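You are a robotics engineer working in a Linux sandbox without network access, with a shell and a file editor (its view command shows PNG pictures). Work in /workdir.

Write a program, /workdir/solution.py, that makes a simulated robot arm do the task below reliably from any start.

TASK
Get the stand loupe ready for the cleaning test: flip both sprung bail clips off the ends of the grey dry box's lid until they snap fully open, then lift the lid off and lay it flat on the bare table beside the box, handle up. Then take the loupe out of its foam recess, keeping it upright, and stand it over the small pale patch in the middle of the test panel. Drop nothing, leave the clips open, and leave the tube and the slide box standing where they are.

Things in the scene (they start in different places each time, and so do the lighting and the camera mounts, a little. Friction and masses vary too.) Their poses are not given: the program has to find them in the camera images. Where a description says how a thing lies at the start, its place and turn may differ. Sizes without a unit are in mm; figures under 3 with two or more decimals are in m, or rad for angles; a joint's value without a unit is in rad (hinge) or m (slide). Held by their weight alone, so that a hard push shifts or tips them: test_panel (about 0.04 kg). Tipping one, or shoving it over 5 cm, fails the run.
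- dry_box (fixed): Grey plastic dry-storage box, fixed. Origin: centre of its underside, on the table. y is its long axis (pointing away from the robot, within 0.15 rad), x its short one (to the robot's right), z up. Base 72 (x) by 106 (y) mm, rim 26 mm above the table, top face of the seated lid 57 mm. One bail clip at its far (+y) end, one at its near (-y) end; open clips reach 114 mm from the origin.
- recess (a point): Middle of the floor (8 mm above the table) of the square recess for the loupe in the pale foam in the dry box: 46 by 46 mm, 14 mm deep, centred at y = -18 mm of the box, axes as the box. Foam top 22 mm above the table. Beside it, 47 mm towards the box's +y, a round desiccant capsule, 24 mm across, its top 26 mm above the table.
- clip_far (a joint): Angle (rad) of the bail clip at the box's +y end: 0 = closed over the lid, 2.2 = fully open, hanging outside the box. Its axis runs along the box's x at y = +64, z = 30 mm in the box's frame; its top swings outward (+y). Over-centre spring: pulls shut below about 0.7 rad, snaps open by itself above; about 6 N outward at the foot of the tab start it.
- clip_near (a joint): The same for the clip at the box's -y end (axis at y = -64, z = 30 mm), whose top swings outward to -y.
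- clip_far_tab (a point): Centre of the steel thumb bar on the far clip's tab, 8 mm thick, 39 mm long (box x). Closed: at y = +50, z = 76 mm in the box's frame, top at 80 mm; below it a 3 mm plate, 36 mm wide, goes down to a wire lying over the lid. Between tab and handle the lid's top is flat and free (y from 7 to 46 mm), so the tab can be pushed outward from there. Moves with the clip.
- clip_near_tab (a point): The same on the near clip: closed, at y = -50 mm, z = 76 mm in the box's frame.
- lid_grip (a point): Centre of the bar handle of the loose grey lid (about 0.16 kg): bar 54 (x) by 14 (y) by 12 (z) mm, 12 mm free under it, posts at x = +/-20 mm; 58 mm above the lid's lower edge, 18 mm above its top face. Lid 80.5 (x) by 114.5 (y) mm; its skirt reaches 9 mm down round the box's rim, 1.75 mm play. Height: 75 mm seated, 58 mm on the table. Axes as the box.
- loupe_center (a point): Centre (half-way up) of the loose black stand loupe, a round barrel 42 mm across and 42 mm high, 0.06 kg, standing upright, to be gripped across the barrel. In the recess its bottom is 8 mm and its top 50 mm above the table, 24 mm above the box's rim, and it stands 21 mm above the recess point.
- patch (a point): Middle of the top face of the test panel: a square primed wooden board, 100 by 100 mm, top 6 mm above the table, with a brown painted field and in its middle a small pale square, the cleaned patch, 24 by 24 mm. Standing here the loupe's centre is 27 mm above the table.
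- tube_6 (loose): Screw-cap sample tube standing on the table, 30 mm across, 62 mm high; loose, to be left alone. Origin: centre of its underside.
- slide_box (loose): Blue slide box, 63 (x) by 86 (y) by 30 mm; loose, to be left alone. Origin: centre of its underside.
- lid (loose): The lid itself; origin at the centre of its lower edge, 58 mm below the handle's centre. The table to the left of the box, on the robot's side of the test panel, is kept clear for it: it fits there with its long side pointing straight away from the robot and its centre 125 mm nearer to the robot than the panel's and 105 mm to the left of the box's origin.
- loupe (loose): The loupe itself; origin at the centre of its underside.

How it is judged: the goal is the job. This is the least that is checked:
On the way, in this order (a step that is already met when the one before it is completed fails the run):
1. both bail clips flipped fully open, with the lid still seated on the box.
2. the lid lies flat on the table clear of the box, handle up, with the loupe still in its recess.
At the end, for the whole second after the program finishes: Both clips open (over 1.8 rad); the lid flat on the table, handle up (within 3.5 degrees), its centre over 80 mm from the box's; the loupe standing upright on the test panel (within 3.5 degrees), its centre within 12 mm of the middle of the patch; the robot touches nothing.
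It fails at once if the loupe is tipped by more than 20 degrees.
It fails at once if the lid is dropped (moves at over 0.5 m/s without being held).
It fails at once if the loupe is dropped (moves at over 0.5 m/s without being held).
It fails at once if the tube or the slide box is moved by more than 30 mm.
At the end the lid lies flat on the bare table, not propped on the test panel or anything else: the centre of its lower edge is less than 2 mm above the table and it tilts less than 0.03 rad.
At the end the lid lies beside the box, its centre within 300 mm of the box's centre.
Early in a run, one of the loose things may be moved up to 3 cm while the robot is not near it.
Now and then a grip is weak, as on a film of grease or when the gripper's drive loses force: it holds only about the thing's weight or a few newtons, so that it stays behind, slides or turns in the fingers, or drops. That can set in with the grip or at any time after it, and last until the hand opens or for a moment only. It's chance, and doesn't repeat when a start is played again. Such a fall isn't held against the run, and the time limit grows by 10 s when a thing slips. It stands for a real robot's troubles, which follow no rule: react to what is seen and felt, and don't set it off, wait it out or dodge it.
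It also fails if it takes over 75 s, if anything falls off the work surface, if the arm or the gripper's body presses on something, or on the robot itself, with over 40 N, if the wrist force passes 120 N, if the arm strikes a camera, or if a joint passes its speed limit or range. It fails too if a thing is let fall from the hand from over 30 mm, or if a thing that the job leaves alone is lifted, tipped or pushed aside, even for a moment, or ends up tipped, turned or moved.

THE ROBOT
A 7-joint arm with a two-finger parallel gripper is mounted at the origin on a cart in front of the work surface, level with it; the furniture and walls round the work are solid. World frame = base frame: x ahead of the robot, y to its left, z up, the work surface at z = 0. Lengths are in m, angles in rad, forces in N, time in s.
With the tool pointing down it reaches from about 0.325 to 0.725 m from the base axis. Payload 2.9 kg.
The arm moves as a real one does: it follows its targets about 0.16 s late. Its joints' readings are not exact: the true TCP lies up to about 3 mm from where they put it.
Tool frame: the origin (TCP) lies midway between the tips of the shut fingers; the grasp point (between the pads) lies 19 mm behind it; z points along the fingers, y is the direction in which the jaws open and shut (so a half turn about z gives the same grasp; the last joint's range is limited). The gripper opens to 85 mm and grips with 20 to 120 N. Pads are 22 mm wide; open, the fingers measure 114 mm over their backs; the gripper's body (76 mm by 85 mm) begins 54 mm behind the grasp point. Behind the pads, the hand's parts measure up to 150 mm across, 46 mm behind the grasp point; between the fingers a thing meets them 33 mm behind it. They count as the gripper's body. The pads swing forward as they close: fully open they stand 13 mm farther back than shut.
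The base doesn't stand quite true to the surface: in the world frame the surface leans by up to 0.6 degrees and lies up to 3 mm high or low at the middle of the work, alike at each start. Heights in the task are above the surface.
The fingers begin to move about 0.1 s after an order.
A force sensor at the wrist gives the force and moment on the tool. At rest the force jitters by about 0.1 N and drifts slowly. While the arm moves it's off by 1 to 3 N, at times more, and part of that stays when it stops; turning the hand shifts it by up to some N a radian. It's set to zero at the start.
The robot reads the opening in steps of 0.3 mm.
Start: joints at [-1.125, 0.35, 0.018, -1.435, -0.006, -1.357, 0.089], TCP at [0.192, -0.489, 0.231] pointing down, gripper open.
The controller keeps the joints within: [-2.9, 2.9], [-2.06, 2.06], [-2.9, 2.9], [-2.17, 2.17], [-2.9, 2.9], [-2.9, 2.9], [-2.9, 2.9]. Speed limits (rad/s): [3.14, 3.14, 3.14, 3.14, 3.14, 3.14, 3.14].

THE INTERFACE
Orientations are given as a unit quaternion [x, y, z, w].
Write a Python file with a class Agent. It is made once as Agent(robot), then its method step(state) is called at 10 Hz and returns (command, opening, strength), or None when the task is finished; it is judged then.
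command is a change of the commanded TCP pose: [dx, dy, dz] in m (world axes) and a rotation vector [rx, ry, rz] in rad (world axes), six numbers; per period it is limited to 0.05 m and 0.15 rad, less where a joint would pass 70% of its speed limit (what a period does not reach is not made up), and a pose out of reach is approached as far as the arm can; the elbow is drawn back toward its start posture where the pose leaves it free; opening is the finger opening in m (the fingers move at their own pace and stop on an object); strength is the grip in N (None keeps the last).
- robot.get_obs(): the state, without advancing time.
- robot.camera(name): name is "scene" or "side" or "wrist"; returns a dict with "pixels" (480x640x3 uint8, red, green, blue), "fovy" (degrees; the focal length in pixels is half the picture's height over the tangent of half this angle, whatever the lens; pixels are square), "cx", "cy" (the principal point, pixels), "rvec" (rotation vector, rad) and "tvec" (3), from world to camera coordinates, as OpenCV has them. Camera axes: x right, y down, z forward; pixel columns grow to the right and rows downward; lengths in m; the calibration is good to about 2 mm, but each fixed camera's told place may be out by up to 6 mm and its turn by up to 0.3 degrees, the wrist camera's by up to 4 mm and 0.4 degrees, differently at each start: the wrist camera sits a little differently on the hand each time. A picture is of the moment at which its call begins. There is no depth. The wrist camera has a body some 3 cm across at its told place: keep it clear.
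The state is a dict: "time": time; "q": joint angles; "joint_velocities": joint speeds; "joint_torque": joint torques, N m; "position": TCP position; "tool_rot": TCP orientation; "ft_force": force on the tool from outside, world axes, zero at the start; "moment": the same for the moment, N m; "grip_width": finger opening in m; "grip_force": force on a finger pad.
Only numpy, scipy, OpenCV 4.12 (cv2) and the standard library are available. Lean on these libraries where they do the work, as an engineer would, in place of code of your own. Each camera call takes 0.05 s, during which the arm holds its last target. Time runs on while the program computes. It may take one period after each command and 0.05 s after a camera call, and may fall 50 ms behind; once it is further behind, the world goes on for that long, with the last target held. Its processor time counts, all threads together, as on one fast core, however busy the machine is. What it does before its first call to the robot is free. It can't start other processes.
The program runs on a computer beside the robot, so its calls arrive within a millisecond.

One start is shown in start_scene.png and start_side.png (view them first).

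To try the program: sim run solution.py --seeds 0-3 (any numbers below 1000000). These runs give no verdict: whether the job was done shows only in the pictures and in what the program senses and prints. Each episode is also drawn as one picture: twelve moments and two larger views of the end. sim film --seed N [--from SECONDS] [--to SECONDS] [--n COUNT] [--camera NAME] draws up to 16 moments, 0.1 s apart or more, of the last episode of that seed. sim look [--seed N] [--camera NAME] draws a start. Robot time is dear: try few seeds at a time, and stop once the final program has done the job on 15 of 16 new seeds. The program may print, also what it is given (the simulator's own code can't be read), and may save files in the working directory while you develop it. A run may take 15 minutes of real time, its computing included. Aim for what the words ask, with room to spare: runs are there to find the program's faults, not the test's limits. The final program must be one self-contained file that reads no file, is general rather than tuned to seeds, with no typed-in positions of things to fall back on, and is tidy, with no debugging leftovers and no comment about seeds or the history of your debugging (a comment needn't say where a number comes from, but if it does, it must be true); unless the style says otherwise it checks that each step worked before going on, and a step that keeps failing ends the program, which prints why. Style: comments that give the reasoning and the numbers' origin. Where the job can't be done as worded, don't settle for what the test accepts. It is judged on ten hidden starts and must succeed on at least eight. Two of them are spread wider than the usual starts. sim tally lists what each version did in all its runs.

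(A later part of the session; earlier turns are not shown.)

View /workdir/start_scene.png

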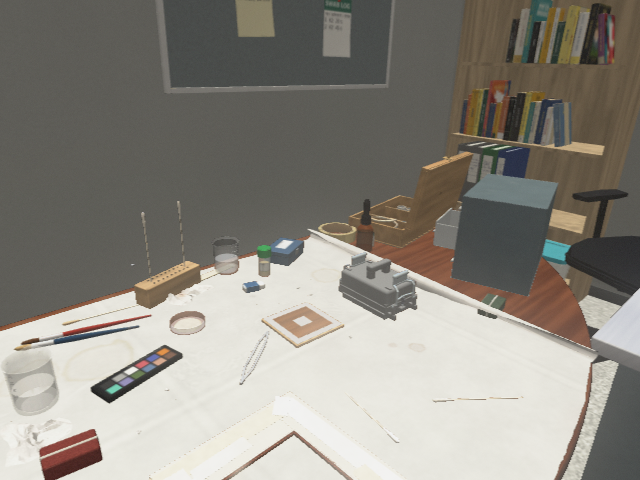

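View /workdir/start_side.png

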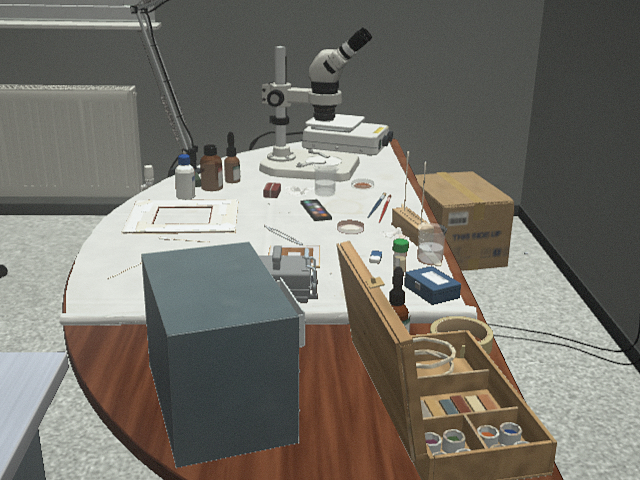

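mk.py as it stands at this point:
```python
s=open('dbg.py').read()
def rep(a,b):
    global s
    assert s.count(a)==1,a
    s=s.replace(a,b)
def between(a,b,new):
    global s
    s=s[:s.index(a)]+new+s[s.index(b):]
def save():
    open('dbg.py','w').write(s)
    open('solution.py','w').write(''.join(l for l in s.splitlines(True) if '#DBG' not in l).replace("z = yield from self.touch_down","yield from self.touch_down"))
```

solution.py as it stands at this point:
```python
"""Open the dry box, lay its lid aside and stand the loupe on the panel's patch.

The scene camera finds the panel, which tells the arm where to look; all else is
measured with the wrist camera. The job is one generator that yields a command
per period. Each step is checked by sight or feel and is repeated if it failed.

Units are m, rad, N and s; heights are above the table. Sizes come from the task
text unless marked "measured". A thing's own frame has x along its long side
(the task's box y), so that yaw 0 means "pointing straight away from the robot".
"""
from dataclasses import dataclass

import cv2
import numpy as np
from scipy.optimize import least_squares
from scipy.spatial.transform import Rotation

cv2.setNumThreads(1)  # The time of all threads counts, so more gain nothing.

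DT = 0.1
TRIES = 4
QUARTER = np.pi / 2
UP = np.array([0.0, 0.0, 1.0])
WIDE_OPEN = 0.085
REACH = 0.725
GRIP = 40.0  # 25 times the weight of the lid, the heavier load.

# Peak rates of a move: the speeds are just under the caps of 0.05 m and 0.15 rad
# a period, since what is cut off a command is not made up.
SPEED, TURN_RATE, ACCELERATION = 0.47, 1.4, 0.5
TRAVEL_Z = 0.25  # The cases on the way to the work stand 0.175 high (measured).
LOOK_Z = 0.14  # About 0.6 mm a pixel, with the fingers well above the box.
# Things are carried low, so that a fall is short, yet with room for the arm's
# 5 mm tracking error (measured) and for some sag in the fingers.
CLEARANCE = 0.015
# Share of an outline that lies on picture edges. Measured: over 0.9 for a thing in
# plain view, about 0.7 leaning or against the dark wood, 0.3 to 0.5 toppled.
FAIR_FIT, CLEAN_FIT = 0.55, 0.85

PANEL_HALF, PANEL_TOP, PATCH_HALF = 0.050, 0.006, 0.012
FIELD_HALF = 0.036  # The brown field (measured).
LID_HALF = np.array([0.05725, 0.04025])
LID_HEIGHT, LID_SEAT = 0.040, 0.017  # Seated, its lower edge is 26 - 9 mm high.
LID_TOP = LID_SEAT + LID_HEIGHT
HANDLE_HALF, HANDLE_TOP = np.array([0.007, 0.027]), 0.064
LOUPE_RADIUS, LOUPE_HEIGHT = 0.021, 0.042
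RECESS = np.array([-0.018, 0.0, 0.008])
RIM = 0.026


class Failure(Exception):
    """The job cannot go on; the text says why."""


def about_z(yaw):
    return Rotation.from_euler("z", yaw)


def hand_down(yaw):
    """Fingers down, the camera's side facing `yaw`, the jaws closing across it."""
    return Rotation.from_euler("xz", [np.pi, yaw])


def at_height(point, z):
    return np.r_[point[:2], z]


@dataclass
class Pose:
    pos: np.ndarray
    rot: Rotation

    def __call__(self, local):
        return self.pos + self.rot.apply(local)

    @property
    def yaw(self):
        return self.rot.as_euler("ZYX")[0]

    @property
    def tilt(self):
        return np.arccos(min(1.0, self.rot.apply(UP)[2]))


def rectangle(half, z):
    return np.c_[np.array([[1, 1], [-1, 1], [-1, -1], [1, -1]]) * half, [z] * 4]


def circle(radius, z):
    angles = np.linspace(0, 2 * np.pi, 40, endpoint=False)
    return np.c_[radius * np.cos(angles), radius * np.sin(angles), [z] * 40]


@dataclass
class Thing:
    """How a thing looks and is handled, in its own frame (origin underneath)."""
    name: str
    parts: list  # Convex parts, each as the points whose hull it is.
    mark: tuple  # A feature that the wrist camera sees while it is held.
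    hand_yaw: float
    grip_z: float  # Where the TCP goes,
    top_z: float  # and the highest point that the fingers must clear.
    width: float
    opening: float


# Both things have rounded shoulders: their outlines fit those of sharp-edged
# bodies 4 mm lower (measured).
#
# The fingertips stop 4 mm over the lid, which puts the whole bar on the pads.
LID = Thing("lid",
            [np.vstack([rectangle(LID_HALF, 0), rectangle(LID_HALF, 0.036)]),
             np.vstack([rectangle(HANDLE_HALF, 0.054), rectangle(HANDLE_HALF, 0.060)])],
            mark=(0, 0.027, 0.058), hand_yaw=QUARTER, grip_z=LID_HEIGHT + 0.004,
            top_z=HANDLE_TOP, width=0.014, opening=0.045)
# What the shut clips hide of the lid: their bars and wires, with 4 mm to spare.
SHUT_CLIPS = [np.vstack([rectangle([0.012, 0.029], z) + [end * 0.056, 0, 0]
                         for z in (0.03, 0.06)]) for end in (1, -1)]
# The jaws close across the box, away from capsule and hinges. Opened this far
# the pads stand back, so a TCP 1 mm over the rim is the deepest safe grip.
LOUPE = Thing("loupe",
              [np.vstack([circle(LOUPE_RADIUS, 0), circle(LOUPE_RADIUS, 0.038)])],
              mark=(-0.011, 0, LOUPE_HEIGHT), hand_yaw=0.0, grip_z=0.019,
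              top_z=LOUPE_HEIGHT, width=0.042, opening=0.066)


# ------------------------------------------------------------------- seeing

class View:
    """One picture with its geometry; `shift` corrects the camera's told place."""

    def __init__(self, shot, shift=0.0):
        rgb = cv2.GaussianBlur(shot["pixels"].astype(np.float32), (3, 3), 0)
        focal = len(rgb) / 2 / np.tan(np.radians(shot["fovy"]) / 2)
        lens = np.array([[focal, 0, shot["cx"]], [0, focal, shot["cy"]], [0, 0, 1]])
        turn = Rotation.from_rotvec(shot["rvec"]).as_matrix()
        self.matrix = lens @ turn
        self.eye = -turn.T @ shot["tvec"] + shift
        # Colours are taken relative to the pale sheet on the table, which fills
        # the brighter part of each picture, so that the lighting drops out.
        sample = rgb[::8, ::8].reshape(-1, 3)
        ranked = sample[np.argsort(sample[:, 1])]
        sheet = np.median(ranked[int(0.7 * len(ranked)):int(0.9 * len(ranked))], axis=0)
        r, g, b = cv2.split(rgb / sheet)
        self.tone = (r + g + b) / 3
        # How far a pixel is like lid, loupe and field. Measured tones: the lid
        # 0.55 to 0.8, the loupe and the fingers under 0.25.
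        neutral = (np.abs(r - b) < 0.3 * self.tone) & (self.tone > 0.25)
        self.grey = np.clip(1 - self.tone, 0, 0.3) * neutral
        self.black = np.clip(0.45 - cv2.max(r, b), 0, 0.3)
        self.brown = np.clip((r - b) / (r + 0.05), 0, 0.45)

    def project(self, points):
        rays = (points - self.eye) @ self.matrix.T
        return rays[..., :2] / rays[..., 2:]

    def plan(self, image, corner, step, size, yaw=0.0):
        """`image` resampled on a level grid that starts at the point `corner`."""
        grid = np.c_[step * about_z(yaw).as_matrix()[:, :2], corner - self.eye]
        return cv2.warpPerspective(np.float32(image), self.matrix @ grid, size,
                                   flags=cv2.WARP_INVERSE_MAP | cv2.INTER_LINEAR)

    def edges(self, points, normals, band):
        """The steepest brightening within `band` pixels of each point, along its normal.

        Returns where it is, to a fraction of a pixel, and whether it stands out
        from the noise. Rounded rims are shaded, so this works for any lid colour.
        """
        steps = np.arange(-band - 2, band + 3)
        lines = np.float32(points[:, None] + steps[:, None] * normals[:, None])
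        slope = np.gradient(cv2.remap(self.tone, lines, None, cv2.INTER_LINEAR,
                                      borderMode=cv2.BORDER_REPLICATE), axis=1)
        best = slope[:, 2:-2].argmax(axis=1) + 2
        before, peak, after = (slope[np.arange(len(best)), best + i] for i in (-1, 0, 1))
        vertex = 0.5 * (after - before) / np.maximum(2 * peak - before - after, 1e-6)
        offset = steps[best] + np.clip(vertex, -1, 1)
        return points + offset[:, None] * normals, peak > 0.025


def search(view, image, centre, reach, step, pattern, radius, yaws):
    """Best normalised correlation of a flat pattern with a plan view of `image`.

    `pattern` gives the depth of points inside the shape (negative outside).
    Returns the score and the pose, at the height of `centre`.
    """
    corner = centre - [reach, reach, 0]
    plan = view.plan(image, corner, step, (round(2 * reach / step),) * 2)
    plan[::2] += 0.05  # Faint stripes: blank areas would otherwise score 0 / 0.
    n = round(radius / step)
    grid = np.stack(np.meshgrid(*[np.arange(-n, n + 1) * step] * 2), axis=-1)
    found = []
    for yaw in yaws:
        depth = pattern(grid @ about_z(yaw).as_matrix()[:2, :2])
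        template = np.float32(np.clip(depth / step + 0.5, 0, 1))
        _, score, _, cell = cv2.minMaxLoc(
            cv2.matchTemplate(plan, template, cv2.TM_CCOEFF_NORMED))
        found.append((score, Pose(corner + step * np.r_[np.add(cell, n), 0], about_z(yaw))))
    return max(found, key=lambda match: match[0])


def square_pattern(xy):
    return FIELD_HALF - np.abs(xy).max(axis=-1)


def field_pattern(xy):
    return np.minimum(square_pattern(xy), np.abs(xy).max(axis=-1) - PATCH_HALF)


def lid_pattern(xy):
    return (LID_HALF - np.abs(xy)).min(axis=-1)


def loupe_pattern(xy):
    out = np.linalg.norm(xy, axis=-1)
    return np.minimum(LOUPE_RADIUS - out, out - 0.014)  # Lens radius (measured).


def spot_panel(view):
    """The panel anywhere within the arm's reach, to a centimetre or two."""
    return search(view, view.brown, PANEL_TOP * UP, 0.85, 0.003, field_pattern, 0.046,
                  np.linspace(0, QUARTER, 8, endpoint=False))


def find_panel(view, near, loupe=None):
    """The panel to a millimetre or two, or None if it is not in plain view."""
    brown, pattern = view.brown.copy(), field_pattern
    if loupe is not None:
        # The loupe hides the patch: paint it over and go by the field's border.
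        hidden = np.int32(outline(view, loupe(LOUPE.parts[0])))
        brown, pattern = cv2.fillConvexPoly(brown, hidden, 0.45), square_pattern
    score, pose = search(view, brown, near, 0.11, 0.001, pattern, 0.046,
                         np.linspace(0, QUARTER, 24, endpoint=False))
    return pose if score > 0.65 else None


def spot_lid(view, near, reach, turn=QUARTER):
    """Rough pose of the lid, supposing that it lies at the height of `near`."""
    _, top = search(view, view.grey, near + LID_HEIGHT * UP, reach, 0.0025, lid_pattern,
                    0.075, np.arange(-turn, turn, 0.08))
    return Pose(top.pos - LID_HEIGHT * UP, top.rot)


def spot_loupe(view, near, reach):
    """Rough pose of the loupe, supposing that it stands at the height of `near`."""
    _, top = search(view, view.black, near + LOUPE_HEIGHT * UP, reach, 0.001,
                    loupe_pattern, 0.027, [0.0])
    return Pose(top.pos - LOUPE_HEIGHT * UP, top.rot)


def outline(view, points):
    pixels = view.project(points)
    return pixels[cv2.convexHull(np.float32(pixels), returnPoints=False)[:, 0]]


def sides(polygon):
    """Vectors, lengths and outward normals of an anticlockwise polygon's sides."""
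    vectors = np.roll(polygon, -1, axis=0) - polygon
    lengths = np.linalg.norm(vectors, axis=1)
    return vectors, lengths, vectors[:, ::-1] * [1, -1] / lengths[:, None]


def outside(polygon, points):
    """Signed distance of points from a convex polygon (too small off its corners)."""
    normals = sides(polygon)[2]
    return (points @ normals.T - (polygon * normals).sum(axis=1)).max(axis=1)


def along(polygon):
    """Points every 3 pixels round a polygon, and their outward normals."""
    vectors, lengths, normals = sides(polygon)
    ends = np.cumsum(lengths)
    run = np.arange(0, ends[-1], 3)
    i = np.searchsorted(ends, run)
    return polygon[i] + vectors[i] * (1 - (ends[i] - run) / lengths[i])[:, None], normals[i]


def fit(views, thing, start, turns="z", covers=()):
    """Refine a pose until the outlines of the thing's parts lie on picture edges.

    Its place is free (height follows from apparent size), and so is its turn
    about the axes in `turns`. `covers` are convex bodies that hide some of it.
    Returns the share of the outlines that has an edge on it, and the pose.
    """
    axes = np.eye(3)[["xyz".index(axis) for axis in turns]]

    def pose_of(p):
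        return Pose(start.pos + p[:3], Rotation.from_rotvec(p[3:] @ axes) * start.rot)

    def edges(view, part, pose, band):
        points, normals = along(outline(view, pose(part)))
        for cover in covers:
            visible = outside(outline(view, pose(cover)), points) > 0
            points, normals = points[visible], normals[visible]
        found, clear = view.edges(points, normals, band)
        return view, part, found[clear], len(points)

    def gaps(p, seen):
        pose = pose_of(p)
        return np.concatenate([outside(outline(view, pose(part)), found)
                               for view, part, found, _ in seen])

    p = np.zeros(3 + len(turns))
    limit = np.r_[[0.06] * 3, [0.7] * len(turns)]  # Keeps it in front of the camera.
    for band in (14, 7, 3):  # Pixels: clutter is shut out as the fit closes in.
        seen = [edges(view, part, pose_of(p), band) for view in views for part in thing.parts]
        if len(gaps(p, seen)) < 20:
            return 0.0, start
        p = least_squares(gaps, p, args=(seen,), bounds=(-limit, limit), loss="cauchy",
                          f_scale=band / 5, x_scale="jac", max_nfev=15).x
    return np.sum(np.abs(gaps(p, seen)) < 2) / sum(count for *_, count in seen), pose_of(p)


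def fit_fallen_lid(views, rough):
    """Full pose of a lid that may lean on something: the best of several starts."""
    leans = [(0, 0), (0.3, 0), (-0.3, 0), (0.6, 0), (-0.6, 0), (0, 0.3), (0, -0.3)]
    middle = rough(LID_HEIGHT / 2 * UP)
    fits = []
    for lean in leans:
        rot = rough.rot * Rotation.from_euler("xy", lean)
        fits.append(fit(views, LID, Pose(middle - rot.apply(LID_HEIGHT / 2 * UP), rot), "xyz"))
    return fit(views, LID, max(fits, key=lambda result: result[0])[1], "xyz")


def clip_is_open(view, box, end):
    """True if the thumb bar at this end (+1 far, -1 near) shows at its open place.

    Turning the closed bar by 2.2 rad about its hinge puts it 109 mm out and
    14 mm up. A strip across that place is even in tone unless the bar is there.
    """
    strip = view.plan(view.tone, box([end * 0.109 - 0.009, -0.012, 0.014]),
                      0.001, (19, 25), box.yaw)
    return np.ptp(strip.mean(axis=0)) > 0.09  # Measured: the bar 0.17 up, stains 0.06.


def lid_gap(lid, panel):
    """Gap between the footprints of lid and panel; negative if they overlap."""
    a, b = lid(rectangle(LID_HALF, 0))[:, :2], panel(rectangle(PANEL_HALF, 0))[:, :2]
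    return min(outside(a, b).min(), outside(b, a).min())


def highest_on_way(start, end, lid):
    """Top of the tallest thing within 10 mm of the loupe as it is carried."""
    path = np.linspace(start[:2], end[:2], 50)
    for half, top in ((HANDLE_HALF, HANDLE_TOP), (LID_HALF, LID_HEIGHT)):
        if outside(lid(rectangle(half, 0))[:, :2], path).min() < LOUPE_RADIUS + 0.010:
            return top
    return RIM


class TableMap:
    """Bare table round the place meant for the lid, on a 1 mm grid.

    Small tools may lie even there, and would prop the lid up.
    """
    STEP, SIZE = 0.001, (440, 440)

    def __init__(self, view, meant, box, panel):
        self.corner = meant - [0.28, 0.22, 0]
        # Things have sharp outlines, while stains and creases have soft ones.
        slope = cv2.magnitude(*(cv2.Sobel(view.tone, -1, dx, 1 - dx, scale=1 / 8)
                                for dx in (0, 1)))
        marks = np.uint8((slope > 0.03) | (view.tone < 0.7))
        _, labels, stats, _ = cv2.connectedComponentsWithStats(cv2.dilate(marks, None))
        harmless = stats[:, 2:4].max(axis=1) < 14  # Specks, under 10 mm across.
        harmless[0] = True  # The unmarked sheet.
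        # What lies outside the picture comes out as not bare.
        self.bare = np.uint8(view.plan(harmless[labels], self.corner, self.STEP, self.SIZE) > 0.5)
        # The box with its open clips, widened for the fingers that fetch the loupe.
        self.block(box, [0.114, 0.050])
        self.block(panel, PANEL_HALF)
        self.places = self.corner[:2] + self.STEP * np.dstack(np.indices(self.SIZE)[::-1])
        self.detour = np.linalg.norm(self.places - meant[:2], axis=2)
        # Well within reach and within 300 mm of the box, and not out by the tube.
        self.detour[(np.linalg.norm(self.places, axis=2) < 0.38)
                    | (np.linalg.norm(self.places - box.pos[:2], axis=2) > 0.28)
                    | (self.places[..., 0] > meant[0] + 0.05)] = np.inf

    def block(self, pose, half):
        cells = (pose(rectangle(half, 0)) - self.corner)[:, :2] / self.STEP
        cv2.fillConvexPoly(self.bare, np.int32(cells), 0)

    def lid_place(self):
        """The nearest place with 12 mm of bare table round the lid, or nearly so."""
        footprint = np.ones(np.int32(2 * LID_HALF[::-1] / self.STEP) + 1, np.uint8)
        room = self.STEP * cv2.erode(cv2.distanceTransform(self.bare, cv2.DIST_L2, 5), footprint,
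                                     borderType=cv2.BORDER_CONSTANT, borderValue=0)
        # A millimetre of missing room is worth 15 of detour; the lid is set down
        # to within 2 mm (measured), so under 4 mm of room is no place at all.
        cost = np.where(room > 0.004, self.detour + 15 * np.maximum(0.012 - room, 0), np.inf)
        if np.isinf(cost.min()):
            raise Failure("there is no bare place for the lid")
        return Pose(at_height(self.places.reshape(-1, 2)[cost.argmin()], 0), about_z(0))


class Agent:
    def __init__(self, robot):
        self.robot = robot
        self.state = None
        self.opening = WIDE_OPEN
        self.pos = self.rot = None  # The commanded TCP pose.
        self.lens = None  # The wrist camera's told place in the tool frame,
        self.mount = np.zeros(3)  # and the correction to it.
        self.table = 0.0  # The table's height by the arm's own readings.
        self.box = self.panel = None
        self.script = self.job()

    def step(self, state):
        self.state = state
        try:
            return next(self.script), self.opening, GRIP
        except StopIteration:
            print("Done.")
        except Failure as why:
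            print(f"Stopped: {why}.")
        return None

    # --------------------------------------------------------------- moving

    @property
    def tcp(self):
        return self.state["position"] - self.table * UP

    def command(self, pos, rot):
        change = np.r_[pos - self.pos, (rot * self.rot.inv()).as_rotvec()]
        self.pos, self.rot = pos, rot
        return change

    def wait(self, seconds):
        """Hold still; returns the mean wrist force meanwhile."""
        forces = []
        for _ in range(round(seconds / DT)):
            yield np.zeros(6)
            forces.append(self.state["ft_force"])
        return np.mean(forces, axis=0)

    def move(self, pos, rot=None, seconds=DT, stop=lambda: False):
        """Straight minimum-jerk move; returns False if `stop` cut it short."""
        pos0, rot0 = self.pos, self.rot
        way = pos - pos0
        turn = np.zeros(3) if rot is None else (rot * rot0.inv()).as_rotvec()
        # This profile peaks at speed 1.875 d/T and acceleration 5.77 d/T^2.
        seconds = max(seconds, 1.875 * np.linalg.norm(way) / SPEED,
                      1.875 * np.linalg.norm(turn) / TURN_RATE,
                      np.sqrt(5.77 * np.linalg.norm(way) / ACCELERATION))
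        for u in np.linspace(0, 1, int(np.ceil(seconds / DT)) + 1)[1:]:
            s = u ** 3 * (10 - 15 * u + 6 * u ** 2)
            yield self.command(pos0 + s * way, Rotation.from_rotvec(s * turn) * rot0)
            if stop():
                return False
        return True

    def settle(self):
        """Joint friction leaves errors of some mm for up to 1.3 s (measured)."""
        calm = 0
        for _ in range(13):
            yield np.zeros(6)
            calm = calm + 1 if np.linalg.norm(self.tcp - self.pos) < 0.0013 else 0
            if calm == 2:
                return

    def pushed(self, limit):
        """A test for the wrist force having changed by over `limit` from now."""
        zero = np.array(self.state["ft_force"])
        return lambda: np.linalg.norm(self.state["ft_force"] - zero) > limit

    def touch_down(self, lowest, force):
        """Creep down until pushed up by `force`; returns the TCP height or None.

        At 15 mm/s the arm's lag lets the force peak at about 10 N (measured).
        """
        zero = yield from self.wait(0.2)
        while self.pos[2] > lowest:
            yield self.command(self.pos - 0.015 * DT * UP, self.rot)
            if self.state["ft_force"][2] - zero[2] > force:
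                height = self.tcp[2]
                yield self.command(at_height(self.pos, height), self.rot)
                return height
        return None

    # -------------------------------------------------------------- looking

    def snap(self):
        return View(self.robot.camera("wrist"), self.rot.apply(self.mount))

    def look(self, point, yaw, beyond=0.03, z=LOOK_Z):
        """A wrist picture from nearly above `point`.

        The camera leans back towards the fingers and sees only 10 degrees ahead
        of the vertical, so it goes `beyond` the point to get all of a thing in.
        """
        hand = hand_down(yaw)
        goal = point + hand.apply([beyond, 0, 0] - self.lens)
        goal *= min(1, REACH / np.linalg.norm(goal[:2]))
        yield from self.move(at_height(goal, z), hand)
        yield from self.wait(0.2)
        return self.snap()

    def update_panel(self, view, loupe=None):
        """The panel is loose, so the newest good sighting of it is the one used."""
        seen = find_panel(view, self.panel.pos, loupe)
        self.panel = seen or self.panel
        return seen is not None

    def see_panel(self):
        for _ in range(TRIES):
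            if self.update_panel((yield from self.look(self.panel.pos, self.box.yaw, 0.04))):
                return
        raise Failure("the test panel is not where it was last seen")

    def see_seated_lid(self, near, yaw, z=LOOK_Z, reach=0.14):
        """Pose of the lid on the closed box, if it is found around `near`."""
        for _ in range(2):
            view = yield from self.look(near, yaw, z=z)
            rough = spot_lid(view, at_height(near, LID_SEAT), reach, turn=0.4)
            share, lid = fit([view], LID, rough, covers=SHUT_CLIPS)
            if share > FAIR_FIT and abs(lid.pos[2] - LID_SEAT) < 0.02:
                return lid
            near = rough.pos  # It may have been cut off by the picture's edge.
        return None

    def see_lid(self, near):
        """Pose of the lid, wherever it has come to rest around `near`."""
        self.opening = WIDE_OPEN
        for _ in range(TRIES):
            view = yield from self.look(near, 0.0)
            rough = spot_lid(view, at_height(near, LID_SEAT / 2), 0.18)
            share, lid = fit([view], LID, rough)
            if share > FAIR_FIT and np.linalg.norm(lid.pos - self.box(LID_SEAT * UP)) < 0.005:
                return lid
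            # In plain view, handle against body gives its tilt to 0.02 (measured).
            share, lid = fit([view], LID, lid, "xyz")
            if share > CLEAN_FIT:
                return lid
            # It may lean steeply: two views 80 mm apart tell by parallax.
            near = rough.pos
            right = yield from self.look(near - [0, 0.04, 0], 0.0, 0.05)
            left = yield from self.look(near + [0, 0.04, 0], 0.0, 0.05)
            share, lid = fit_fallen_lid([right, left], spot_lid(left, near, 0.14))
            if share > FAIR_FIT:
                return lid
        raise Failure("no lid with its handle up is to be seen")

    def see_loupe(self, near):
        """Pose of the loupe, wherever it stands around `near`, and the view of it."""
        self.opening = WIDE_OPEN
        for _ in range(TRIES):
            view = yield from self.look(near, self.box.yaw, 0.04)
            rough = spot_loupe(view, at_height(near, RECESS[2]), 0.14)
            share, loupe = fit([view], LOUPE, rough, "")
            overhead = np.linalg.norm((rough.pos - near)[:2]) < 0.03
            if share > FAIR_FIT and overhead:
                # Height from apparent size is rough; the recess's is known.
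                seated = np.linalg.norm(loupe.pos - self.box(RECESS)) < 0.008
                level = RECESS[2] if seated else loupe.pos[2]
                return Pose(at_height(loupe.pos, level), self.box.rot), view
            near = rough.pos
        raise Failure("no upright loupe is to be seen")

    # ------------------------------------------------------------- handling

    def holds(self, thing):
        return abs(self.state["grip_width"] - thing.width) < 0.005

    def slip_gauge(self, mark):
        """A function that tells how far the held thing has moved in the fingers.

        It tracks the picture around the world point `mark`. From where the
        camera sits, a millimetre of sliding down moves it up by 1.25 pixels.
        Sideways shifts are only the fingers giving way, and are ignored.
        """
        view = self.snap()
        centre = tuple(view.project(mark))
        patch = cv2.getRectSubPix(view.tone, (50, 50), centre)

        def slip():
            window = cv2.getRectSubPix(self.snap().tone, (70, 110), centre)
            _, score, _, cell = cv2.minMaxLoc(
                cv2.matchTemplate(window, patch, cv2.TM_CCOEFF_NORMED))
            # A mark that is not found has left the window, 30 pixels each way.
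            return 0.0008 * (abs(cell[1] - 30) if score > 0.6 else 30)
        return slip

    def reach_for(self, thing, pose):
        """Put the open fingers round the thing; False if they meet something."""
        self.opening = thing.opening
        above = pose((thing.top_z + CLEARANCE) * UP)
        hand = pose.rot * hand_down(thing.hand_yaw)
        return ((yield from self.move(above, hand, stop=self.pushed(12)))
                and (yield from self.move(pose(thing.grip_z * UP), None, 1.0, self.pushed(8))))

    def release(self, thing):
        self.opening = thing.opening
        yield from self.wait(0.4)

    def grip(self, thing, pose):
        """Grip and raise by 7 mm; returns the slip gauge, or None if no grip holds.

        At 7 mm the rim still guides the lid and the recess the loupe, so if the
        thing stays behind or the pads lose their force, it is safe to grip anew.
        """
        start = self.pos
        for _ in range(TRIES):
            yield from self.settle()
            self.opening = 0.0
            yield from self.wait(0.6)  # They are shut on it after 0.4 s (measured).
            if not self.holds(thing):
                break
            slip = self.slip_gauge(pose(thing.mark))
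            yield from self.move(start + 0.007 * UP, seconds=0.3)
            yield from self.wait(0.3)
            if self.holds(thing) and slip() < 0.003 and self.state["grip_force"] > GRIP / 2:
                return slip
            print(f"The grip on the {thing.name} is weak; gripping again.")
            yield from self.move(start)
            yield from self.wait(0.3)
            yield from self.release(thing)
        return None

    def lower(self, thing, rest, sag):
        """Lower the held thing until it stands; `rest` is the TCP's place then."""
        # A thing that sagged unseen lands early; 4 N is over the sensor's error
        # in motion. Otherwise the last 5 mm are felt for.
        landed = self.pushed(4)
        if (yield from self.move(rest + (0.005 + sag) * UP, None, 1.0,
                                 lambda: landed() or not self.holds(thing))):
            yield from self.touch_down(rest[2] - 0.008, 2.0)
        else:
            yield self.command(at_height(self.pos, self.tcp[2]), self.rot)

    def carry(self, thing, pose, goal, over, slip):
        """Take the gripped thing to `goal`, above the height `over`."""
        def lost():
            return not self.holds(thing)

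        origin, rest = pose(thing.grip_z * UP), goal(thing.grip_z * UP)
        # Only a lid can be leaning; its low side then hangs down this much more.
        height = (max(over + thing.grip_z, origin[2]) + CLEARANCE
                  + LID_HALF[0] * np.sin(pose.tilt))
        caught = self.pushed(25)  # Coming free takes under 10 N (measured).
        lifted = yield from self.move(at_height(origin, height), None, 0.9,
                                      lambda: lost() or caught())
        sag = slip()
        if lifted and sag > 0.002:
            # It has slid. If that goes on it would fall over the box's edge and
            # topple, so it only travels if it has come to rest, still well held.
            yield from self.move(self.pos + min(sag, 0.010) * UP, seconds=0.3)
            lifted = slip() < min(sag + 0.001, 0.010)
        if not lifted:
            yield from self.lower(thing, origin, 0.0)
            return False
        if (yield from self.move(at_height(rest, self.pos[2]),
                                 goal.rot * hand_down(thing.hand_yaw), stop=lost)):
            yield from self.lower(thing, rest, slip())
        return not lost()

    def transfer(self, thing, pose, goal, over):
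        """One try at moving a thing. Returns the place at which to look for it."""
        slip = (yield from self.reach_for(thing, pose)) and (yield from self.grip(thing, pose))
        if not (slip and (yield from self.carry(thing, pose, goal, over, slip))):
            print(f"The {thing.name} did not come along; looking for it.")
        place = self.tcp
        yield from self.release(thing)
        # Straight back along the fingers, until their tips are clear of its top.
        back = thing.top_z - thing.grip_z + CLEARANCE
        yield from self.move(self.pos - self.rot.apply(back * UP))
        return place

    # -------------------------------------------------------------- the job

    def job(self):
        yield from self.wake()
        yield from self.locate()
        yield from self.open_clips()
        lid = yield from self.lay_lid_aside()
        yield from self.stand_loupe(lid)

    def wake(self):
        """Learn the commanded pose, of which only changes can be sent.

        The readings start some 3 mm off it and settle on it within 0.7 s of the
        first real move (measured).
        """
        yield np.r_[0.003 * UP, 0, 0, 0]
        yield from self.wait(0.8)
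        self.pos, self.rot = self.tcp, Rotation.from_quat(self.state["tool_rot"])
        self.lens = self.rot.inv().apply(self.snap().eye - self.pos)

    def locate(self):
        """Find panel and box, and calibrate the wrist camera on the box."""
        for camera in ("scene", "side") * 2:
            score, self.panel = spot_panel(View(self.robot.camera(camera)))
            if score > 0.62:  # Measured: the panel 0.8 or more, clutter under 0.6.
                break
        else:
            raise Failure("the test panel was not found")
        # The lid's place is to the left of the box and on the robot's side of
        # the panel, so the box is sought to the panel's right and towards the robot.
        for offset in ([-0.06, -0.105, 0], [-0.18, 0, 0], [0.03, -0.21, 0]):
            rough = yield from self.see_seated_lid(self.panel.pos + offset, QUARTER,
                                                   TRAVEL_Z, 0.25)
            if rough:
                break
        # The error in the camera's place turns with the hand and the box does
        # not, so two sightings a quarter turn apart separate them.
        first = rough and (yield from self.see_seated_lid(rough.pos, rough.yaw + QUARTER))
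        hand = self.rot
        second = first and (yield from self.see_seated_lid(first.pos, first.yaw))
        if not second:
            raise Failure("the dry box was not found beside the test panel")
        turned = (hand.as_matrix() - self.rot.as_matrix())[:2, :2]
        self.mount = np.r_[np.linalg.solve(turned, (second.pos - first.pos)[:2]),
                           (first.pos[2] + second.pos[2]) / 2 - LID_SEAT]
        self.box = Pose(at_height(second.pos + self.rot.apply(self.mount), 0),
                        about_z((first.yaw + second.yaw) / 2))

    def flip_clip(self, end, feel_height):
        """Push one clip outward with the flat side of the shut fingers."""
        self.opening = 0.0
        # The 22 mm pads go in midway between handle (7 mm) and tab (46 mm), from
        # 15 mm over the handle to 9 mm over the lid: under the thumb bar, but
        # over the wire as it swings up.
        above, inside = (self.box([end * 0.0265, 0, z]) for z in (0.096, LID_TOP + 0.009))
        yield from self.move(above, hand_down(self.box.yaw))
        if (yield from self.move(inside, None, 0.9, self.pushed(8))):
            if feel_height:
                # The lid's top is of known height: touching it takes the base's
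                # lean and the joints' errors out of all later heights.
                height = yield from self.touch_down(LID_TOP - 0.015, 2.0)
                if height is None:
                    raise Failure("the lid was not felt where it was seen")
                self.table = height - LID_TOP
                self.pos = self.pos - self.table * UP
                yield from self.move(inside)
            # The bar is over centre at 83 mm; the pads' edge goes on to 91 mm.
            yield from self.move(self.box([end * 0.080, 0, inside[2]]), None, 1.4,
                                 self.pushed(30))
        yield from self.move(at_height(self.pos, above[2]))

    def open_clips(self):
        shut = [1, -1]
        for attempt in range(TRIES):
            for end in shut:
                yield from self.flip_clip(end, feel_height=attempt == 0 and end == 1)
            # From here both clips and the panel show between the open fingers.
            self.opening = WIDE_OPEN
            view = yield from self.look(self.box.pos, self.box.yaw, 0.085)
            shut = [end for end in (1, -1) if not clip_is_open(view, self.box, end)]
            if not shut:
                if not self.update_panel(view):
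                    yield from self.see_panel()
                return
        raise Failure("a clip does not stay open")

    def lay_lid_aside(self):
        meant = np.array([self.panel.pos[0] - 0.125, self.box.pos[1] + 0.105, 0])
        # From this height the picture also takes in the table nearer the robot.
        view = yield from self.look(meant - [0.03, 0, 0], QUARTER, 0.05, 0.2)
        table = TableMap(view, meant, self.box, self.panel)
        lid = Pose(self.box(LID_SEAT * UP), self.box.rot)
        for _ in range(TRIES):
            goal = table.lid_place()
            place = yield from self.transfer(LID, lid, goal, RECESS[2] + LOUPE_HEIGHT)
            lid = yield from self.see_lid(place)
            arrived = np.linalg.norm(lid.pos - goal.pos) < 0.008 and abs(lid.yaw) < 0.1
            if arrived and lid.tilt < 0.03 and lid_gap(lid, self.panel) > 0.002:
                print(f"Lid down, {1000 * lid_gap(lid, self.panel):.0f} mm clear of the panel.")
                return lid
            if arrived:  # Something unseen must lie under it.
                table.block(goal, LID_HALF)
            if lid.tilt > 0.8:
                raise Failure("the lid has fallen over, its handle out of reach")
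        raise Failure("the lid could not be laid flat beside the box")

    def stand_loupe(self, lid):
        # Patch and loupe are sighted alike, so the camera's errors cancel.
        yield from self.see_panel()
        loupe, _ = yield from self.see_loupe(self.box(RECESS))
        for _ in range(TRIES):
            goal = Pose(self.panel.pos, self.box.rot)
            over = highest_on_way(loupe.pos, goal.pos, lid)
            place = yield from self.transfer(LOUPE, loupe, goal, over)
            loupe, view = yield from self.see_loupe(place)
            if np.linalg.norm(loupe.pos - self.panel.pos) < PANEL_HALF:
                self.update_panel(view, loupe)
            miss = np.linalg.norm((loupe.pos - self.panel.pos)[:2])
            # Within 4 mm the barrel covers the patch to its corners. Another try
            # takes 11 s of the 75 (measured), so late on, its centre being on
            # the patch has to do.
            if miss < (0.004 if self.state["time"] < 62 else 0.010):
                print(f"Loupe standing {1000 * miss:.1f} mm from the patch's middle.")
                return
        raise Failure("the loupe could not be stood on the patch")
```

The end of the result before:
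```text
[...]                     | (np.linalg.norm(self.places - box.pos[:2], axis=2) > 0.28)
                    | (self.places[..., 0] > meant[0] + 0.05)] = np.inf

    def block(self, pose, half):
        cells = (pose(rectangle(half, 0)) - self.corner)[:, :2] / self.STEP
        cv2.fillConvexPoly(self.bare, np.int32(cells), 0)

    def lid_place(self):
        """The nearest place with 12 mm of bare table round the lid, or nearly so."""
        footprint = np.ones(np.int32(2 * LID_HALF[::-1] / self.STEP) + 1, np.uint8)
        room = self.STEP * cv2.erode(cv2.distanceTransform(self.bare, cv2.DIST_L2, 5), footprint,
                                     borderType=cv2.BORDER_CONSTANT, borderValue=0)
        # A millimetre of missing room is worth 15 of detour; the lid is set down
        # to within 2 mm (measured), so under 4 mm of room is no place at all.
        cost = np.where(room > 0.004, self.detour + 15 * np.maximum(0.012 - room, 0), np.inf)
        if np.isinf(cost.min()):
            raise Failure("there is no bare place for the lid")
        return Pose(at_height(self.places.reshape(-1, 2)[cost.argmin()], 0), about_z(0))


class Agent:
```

```bash
cd /workdir; python3 - <<'E'
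from mk import *
rep("REACH = 0.725","MIN_REACH, MAX_REACH = 0.325, 0.725")
rep("min(1, REACH /","min(1, MAX_REACH /")
rep('''            yield self.command(pos0 + s * way, Rotation''','''            point = pos0 + s * way
            # The long way from the start would cut too close to the arm's base.
            point[:2] *= max(1, MIN_REACH / np.linalg.norm(point[:2]))
            yield self.command(point, Rotation''')
rep("their bars and wires, with 4 mm to spare.","a box round the bar and wires of each.")
rep("so a TCP 1 mm over the rim is the deepest safe grip.","so they clear the rim with the TCP only 1 mm over it.")
rep("the panel 0.8 or more,","the panel about 0.9,")
rep('''    def lay_lid_aside(self):
''','''    def lay_lid_aside(self):
        """Lay the lid at the place the task names, or the nearest bare one."""
''')
save()
E
python3 -m pyflakes solution.py 2>/dev/null; grep -n "DBG\|seed" solution.py; sim run solution.py --seeds 100-107
```

```text
seed 100: ran (49.95 s)
  peaks (forces smoothed over 0.04 s; joint_speed as a share of its limit): {'wrist_N': 10.43, 'joint_speed': 0.43}
  printed:
    Lid down, 22 mm clear of the panel.
    Loupe standing 1.7 mm from the patch's middle.
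    Done.
seed 101: ran (53.75 s)
  peaks (forces smoothed over 0.04 s; joint_speed as a share of its limit): {'wrist_N': 10.59, 'joint_speed': 0.43}
  printed:
    The grip on the lid is weak; gripping again.
    Lid down, 18 mm clear of the panel.
    Loupe standing 0.8 mm from the patch's middle.
    Done.
seed 102: ran (48.95 s)
  peaks (forces smoothed over 0.04 s; joint_speed as a share of its limit): {'wrist_N': 10.41, 'joint_speed': 0.45}
  printed:
    Lid down, 15 mm clear of the panel.
    Loupe standing 1.1 mm from the patch's middle.
    Done.
seed 103: ran (49.25 s)
  peaks (forces smoothed over 0.04 s; joint_speed as a share of its limit): {'wrist_N': 11.82, 'joint_speed': 0.43}
  printed:
    Lid down, 16 mm clear of the panel.
    Loupe standing 2.1 mm from the patch's middle.
    Done.
seed 104: ran (49.75 s)
  peaks (forces smoothed over 0.04 s; joint_speed as a share of its limit): {'wrist_N': 12.37, 'joint_speed': 0.43}
  printed:
    Lid down, 18 mm clear of the panel.
    Loupe standing 1.0 mm from the patch's middle.
    Done.
seed 105: ran (49.25 s)
  peaks (forces smoothed over 0.04 s; joint_speed as a share of its limit): {'wrist_N': 11.7, 'joint_speed': 0.43}
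  printed:
    Lid down, 18 mm clear of the panel.
    Loupe standing 1.1 mm from the patch's middle.
    Done.
seed 106: ran (49.15 s)
  peaks (forces smoothed over 0.04 s; joint_speed as a share of its limit): {'wrist_N': 10.61, 'joint_speed': 0.43}
  printed:
    Lid down, 18 mm clear of the panel.
    Loupe standing 1.9 mm from the patch's middle.
    Done.
seed 107: ran (51.05 s)
  peaks (forces smoothed over 0.04 s; joint_speed as a share of its limit): {'wrist_N': 10.75, 'joint_speed': 0.44}
  printed:
    Lid down, 18 mm clear of the panel.
    The grip on the loupe is weak; gripping again.
    Loupe standing 3.2 mm from the patch's middle.
    Done.
seed 100 drawn, picture: /workdir/pics/film_35_100.png
seed 101 drawn, picture: /workdir/pics/film_35_101.png
seed 102 drawn, picture: /workdir/pics/film_35_102.png
seed 103 drawn, picture: /workdir/pics/film_35_103.png
seed 104 drawn, picture: /workdir/pics/film_35_104.png
seed 105 drawn, picture: /workdir/pics/film_35_105.png
seed 106 drawn, picture: /workdir/pics/film_35_106.png
seed 107 drawn, picture: /workdir/pics/film_35_107.png
8 run
```

```bash
cd /workdir; sim run solution.py --seeds 108-115 | grep -v "drawn\|printed"; python3 -c "
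import cv2,glob,numpy as np
F=[cv2.imread(glob.glob('pics/film_*_%d.png'%i)[0]) for i in range(100,116)]
im=[cv2.resize(f[675:,:600],(480,360),interpolation=cv2.INTER_AREA) for f in F]
cv2.imwrite('d/c.png',np.vstack([np.hstack(im[i:i+4]) for i in range(0,16,4)]))
im=[cv2.resize(np.hstack([f[85:185,100:220],f[535:635,1000:1120]]),None,fx=2,fy=2,interpolation=cv2.INTER_CUBIC) for f in F]
cv2.imwrite('d/b.png',np.vstack([np.hstack(im[i:i+4]) for i in range(0,16,4)]))"; sim tally solution.py
```

View /workdir/d/c.png

View /workdir/d/b.png

```text
seed 108: ran (49.75 s)
  peaks (forces smoothed over 0.04 s; joint_speed as a share of its limit): {'wrist_N': 12.76, 'joint_speed': 0.43}
    Lid down, 16 mm clear of the panel.
    Loupe standing 0.8 mm from the patch's middle.
    Done.
seed 109: ran (48.85 s)
  peaks (forces smoothed over 0.04 s; joint_speed as a share of its limit): {'wrist_N': 10.85, 'joint_speed': 0.43}
    Lid down, 19 mm clear of the panel.
    Loupe standing 1.0 mm from the patch's middle.
    Done.
seed 110: ran (50.15 s)
  peaks (forces smoothed over 0.04 s; joint_speed as a share of its limit): {'wrist_N': 11.32, 'joint_speed': 0.43}
    Lid down, 14 mm clear of the panel.
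    Loupe standing 0.9 mm from the patch's middle.
    Done.
seed 111: ran (49.45 s)
  peaks (forces smoothed over 0.04 s; joint_speed as a share of its limit): {'wrist_N': 12.28, 'joint_speed': 0.44}
    Lid down, 24 mm clear of the panel.
    Loupe standing 2.1 mm from the patch's middle.
    Done.
seed 112: ran (51.6 s)
  peaks (forces smoothed over 0.04 s; joint_speed as a share of its limit): {'wrist_N': 11.59, 'joint_speed': 0.44}
    Lid down, 17 mm clear of the panel.
    Loupe standing 1.0 mm from the patch's middle.
    Done.
seed 113: ran (49.25 s)
  peaks (forces smoothed over 0.04 s; joint_speed as a share of its limit): {'wrist_N': 11.24, 'joint_speed': 0.44}
    Lid down, 15 mm clear of the panel.
    Loupe standing 2.4 mm from the patch's middle.
    Done.
seed 114: ran (48.85 s)
  peaks (forces smoothed over 0.04 s; joint_speed as a share of its limit): {'wrist_N': 8.99, 'joint_speed': 0.43}
    Lid down, 13 mm clear of the panel.
    Loupe standing 2.0 mm from the patch's middle.
    Done.
seed 115: ran (48.95 s)
  peaks (forces smoothed over 0.04 s; joint_speed as a share of its limit): {'wrist_N': 10.35, 'joint_speed': 0.44}
    Lid down, 20 mm clear of the panel.
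    Loupe standing 2.2 mm from the patch's middle.
    Done.
8 run
version 1, p0.py: 2 runs, on seeds 0-1; peak wrist force 0 N, highest fall 0 mm, largest shift of a thing to be left alone 0 mm
version 2, p1.py: 3 runs, on seeds 0-2; peak wrist force 2 N, highest fall 0 mm, largest shift of a thing to be left alone 0 mm
version 3, p2.py: 1 runs, on seeds 0; peak wrist force 2 N, highest fall 0 mm, largest shift of a thing to be left alone 0 mm
version 4, dev.py: 1 runs, on seeds 0; peak wrist force 0 N, highest fall 0 mm, largest shift of a thing to be left alone 0 mm
version 5, dev.py: 1 runs, on seeds 0; peak wrist force 9 N, highest fall 0 mm, largest shift of a thing to be left alone 0 mm
version 6, dev.py: 4 runs, on seeds 0-3; peak wrist force 11 N, highest fall 0 mm, largest shift of a thing to be left alone 0 mm
version 7, dev.py: 4 runs, on seeds 4-7; peak wrist force 17 N, highest fall 49 mm, largest shift of a thing to be left alone 0 mm
version 8, dev.py: 6 runs, on seeds 8-13; peak wrist force 12 N, highest fall 0 mm, largest shift of a thing to be left alone 0 mm
version 9, dev.py: 3 runs, on seeds 14-16; peak wrist force 11 N, highest fall 11 mm, largest shift of a thing to be left alone 0 mm
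version 10, dev.py: 2 runs, on seeds 16,27; peak wrist force 13 N, highest fall 0 mm, largest shift of a thing to be left alone 0 mm
version 11, solution.py as it stands: 16 runs, on seeds 100-115; peak wrist force 13 N, highest fall 0 mm, largest shift of a thing to be left alone 0 mm
```

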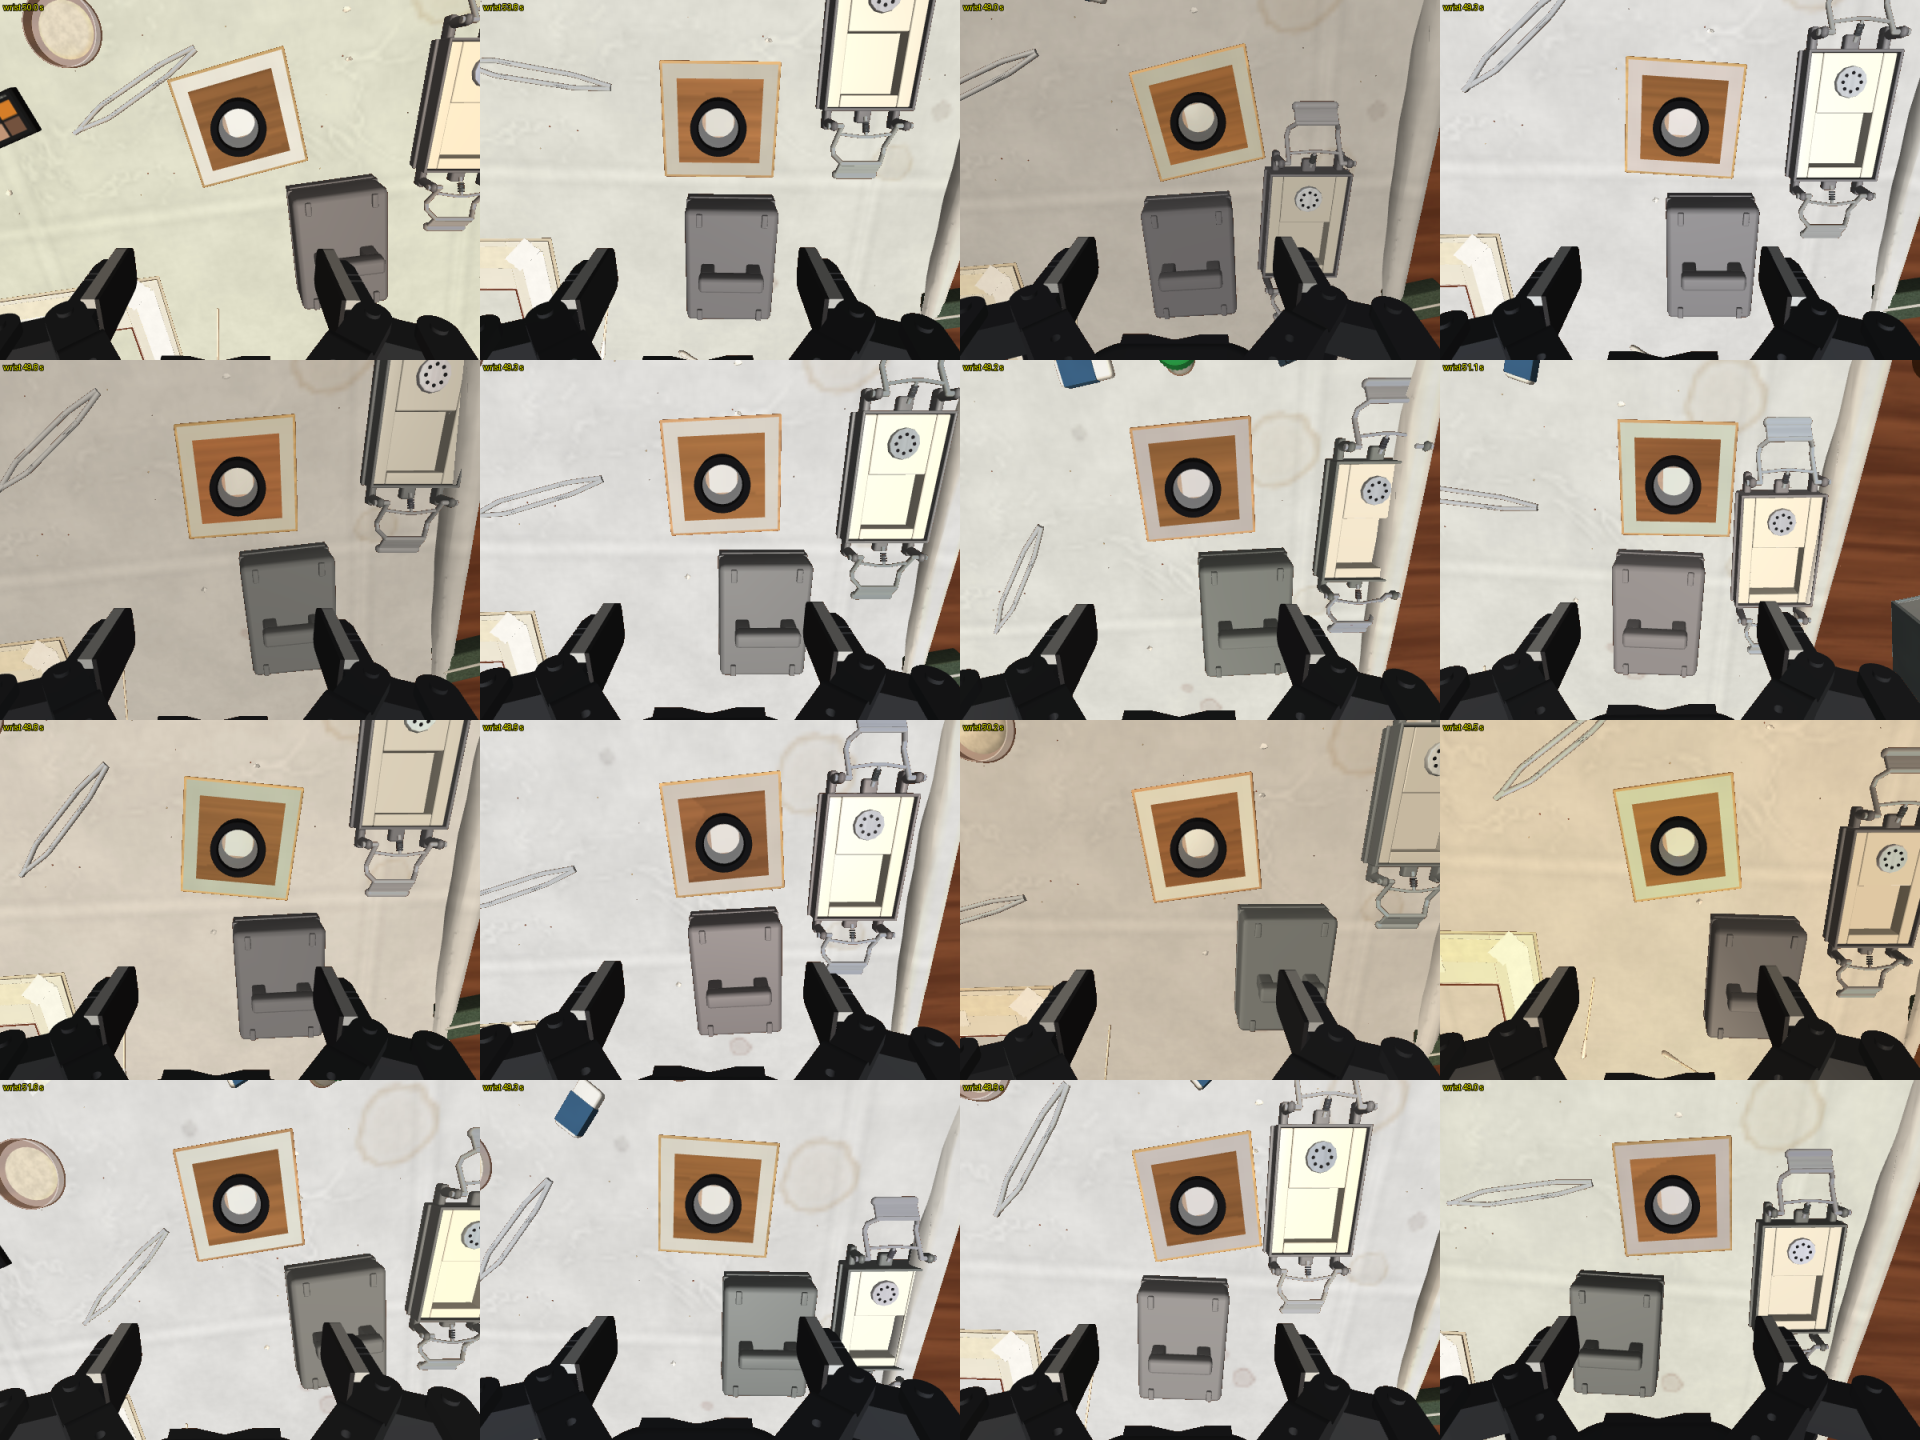

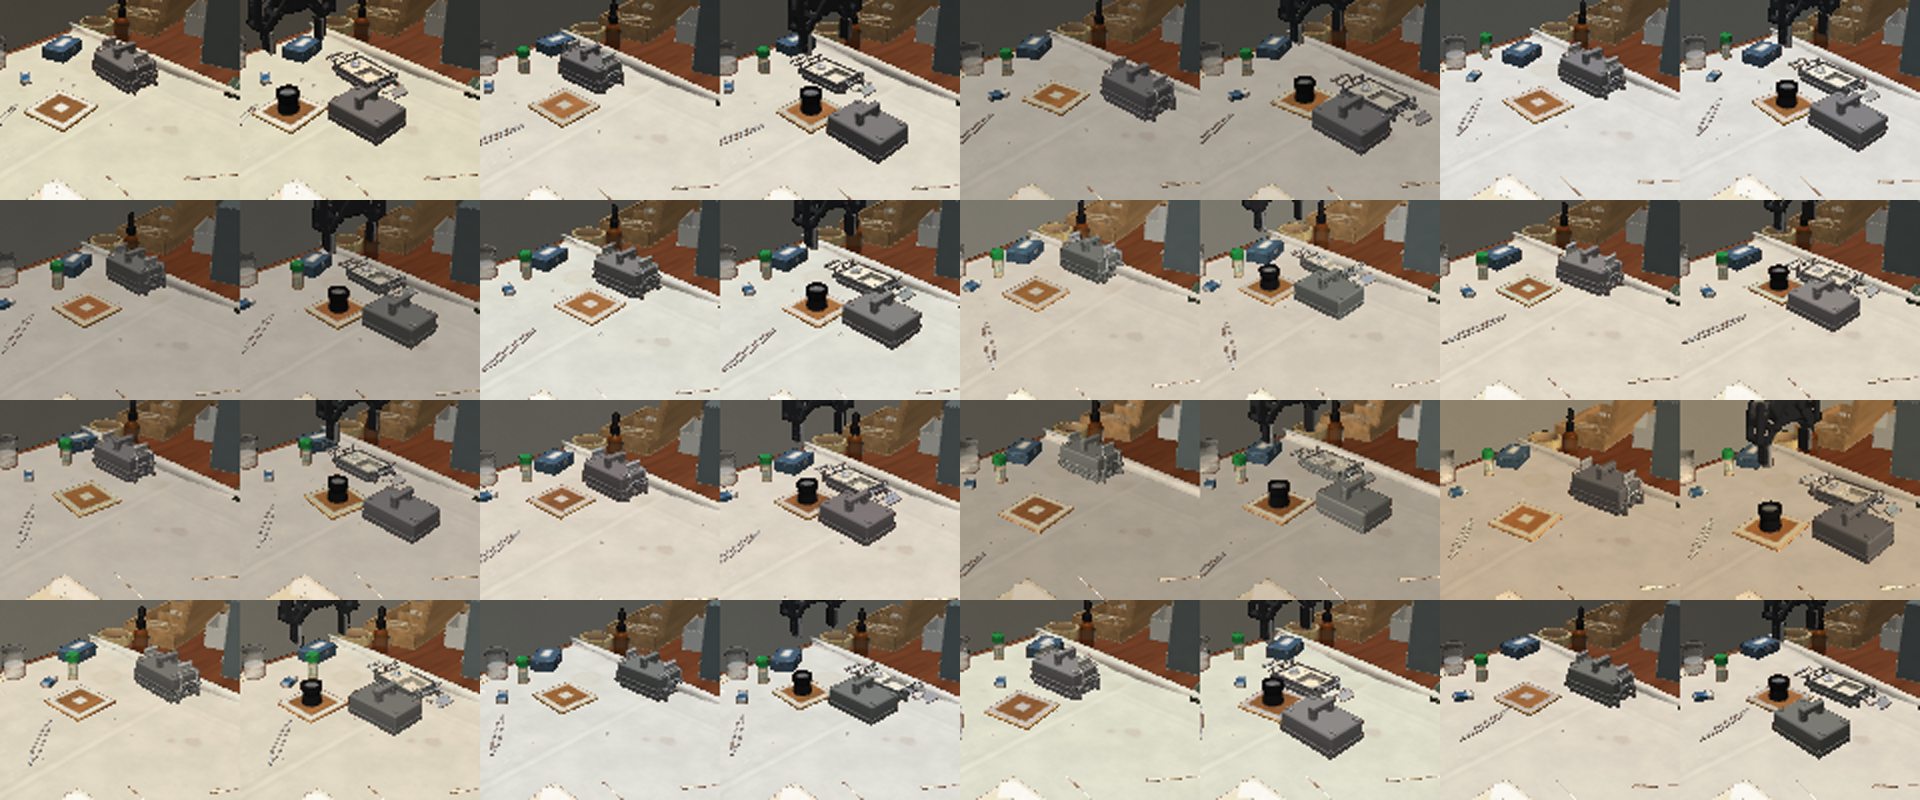

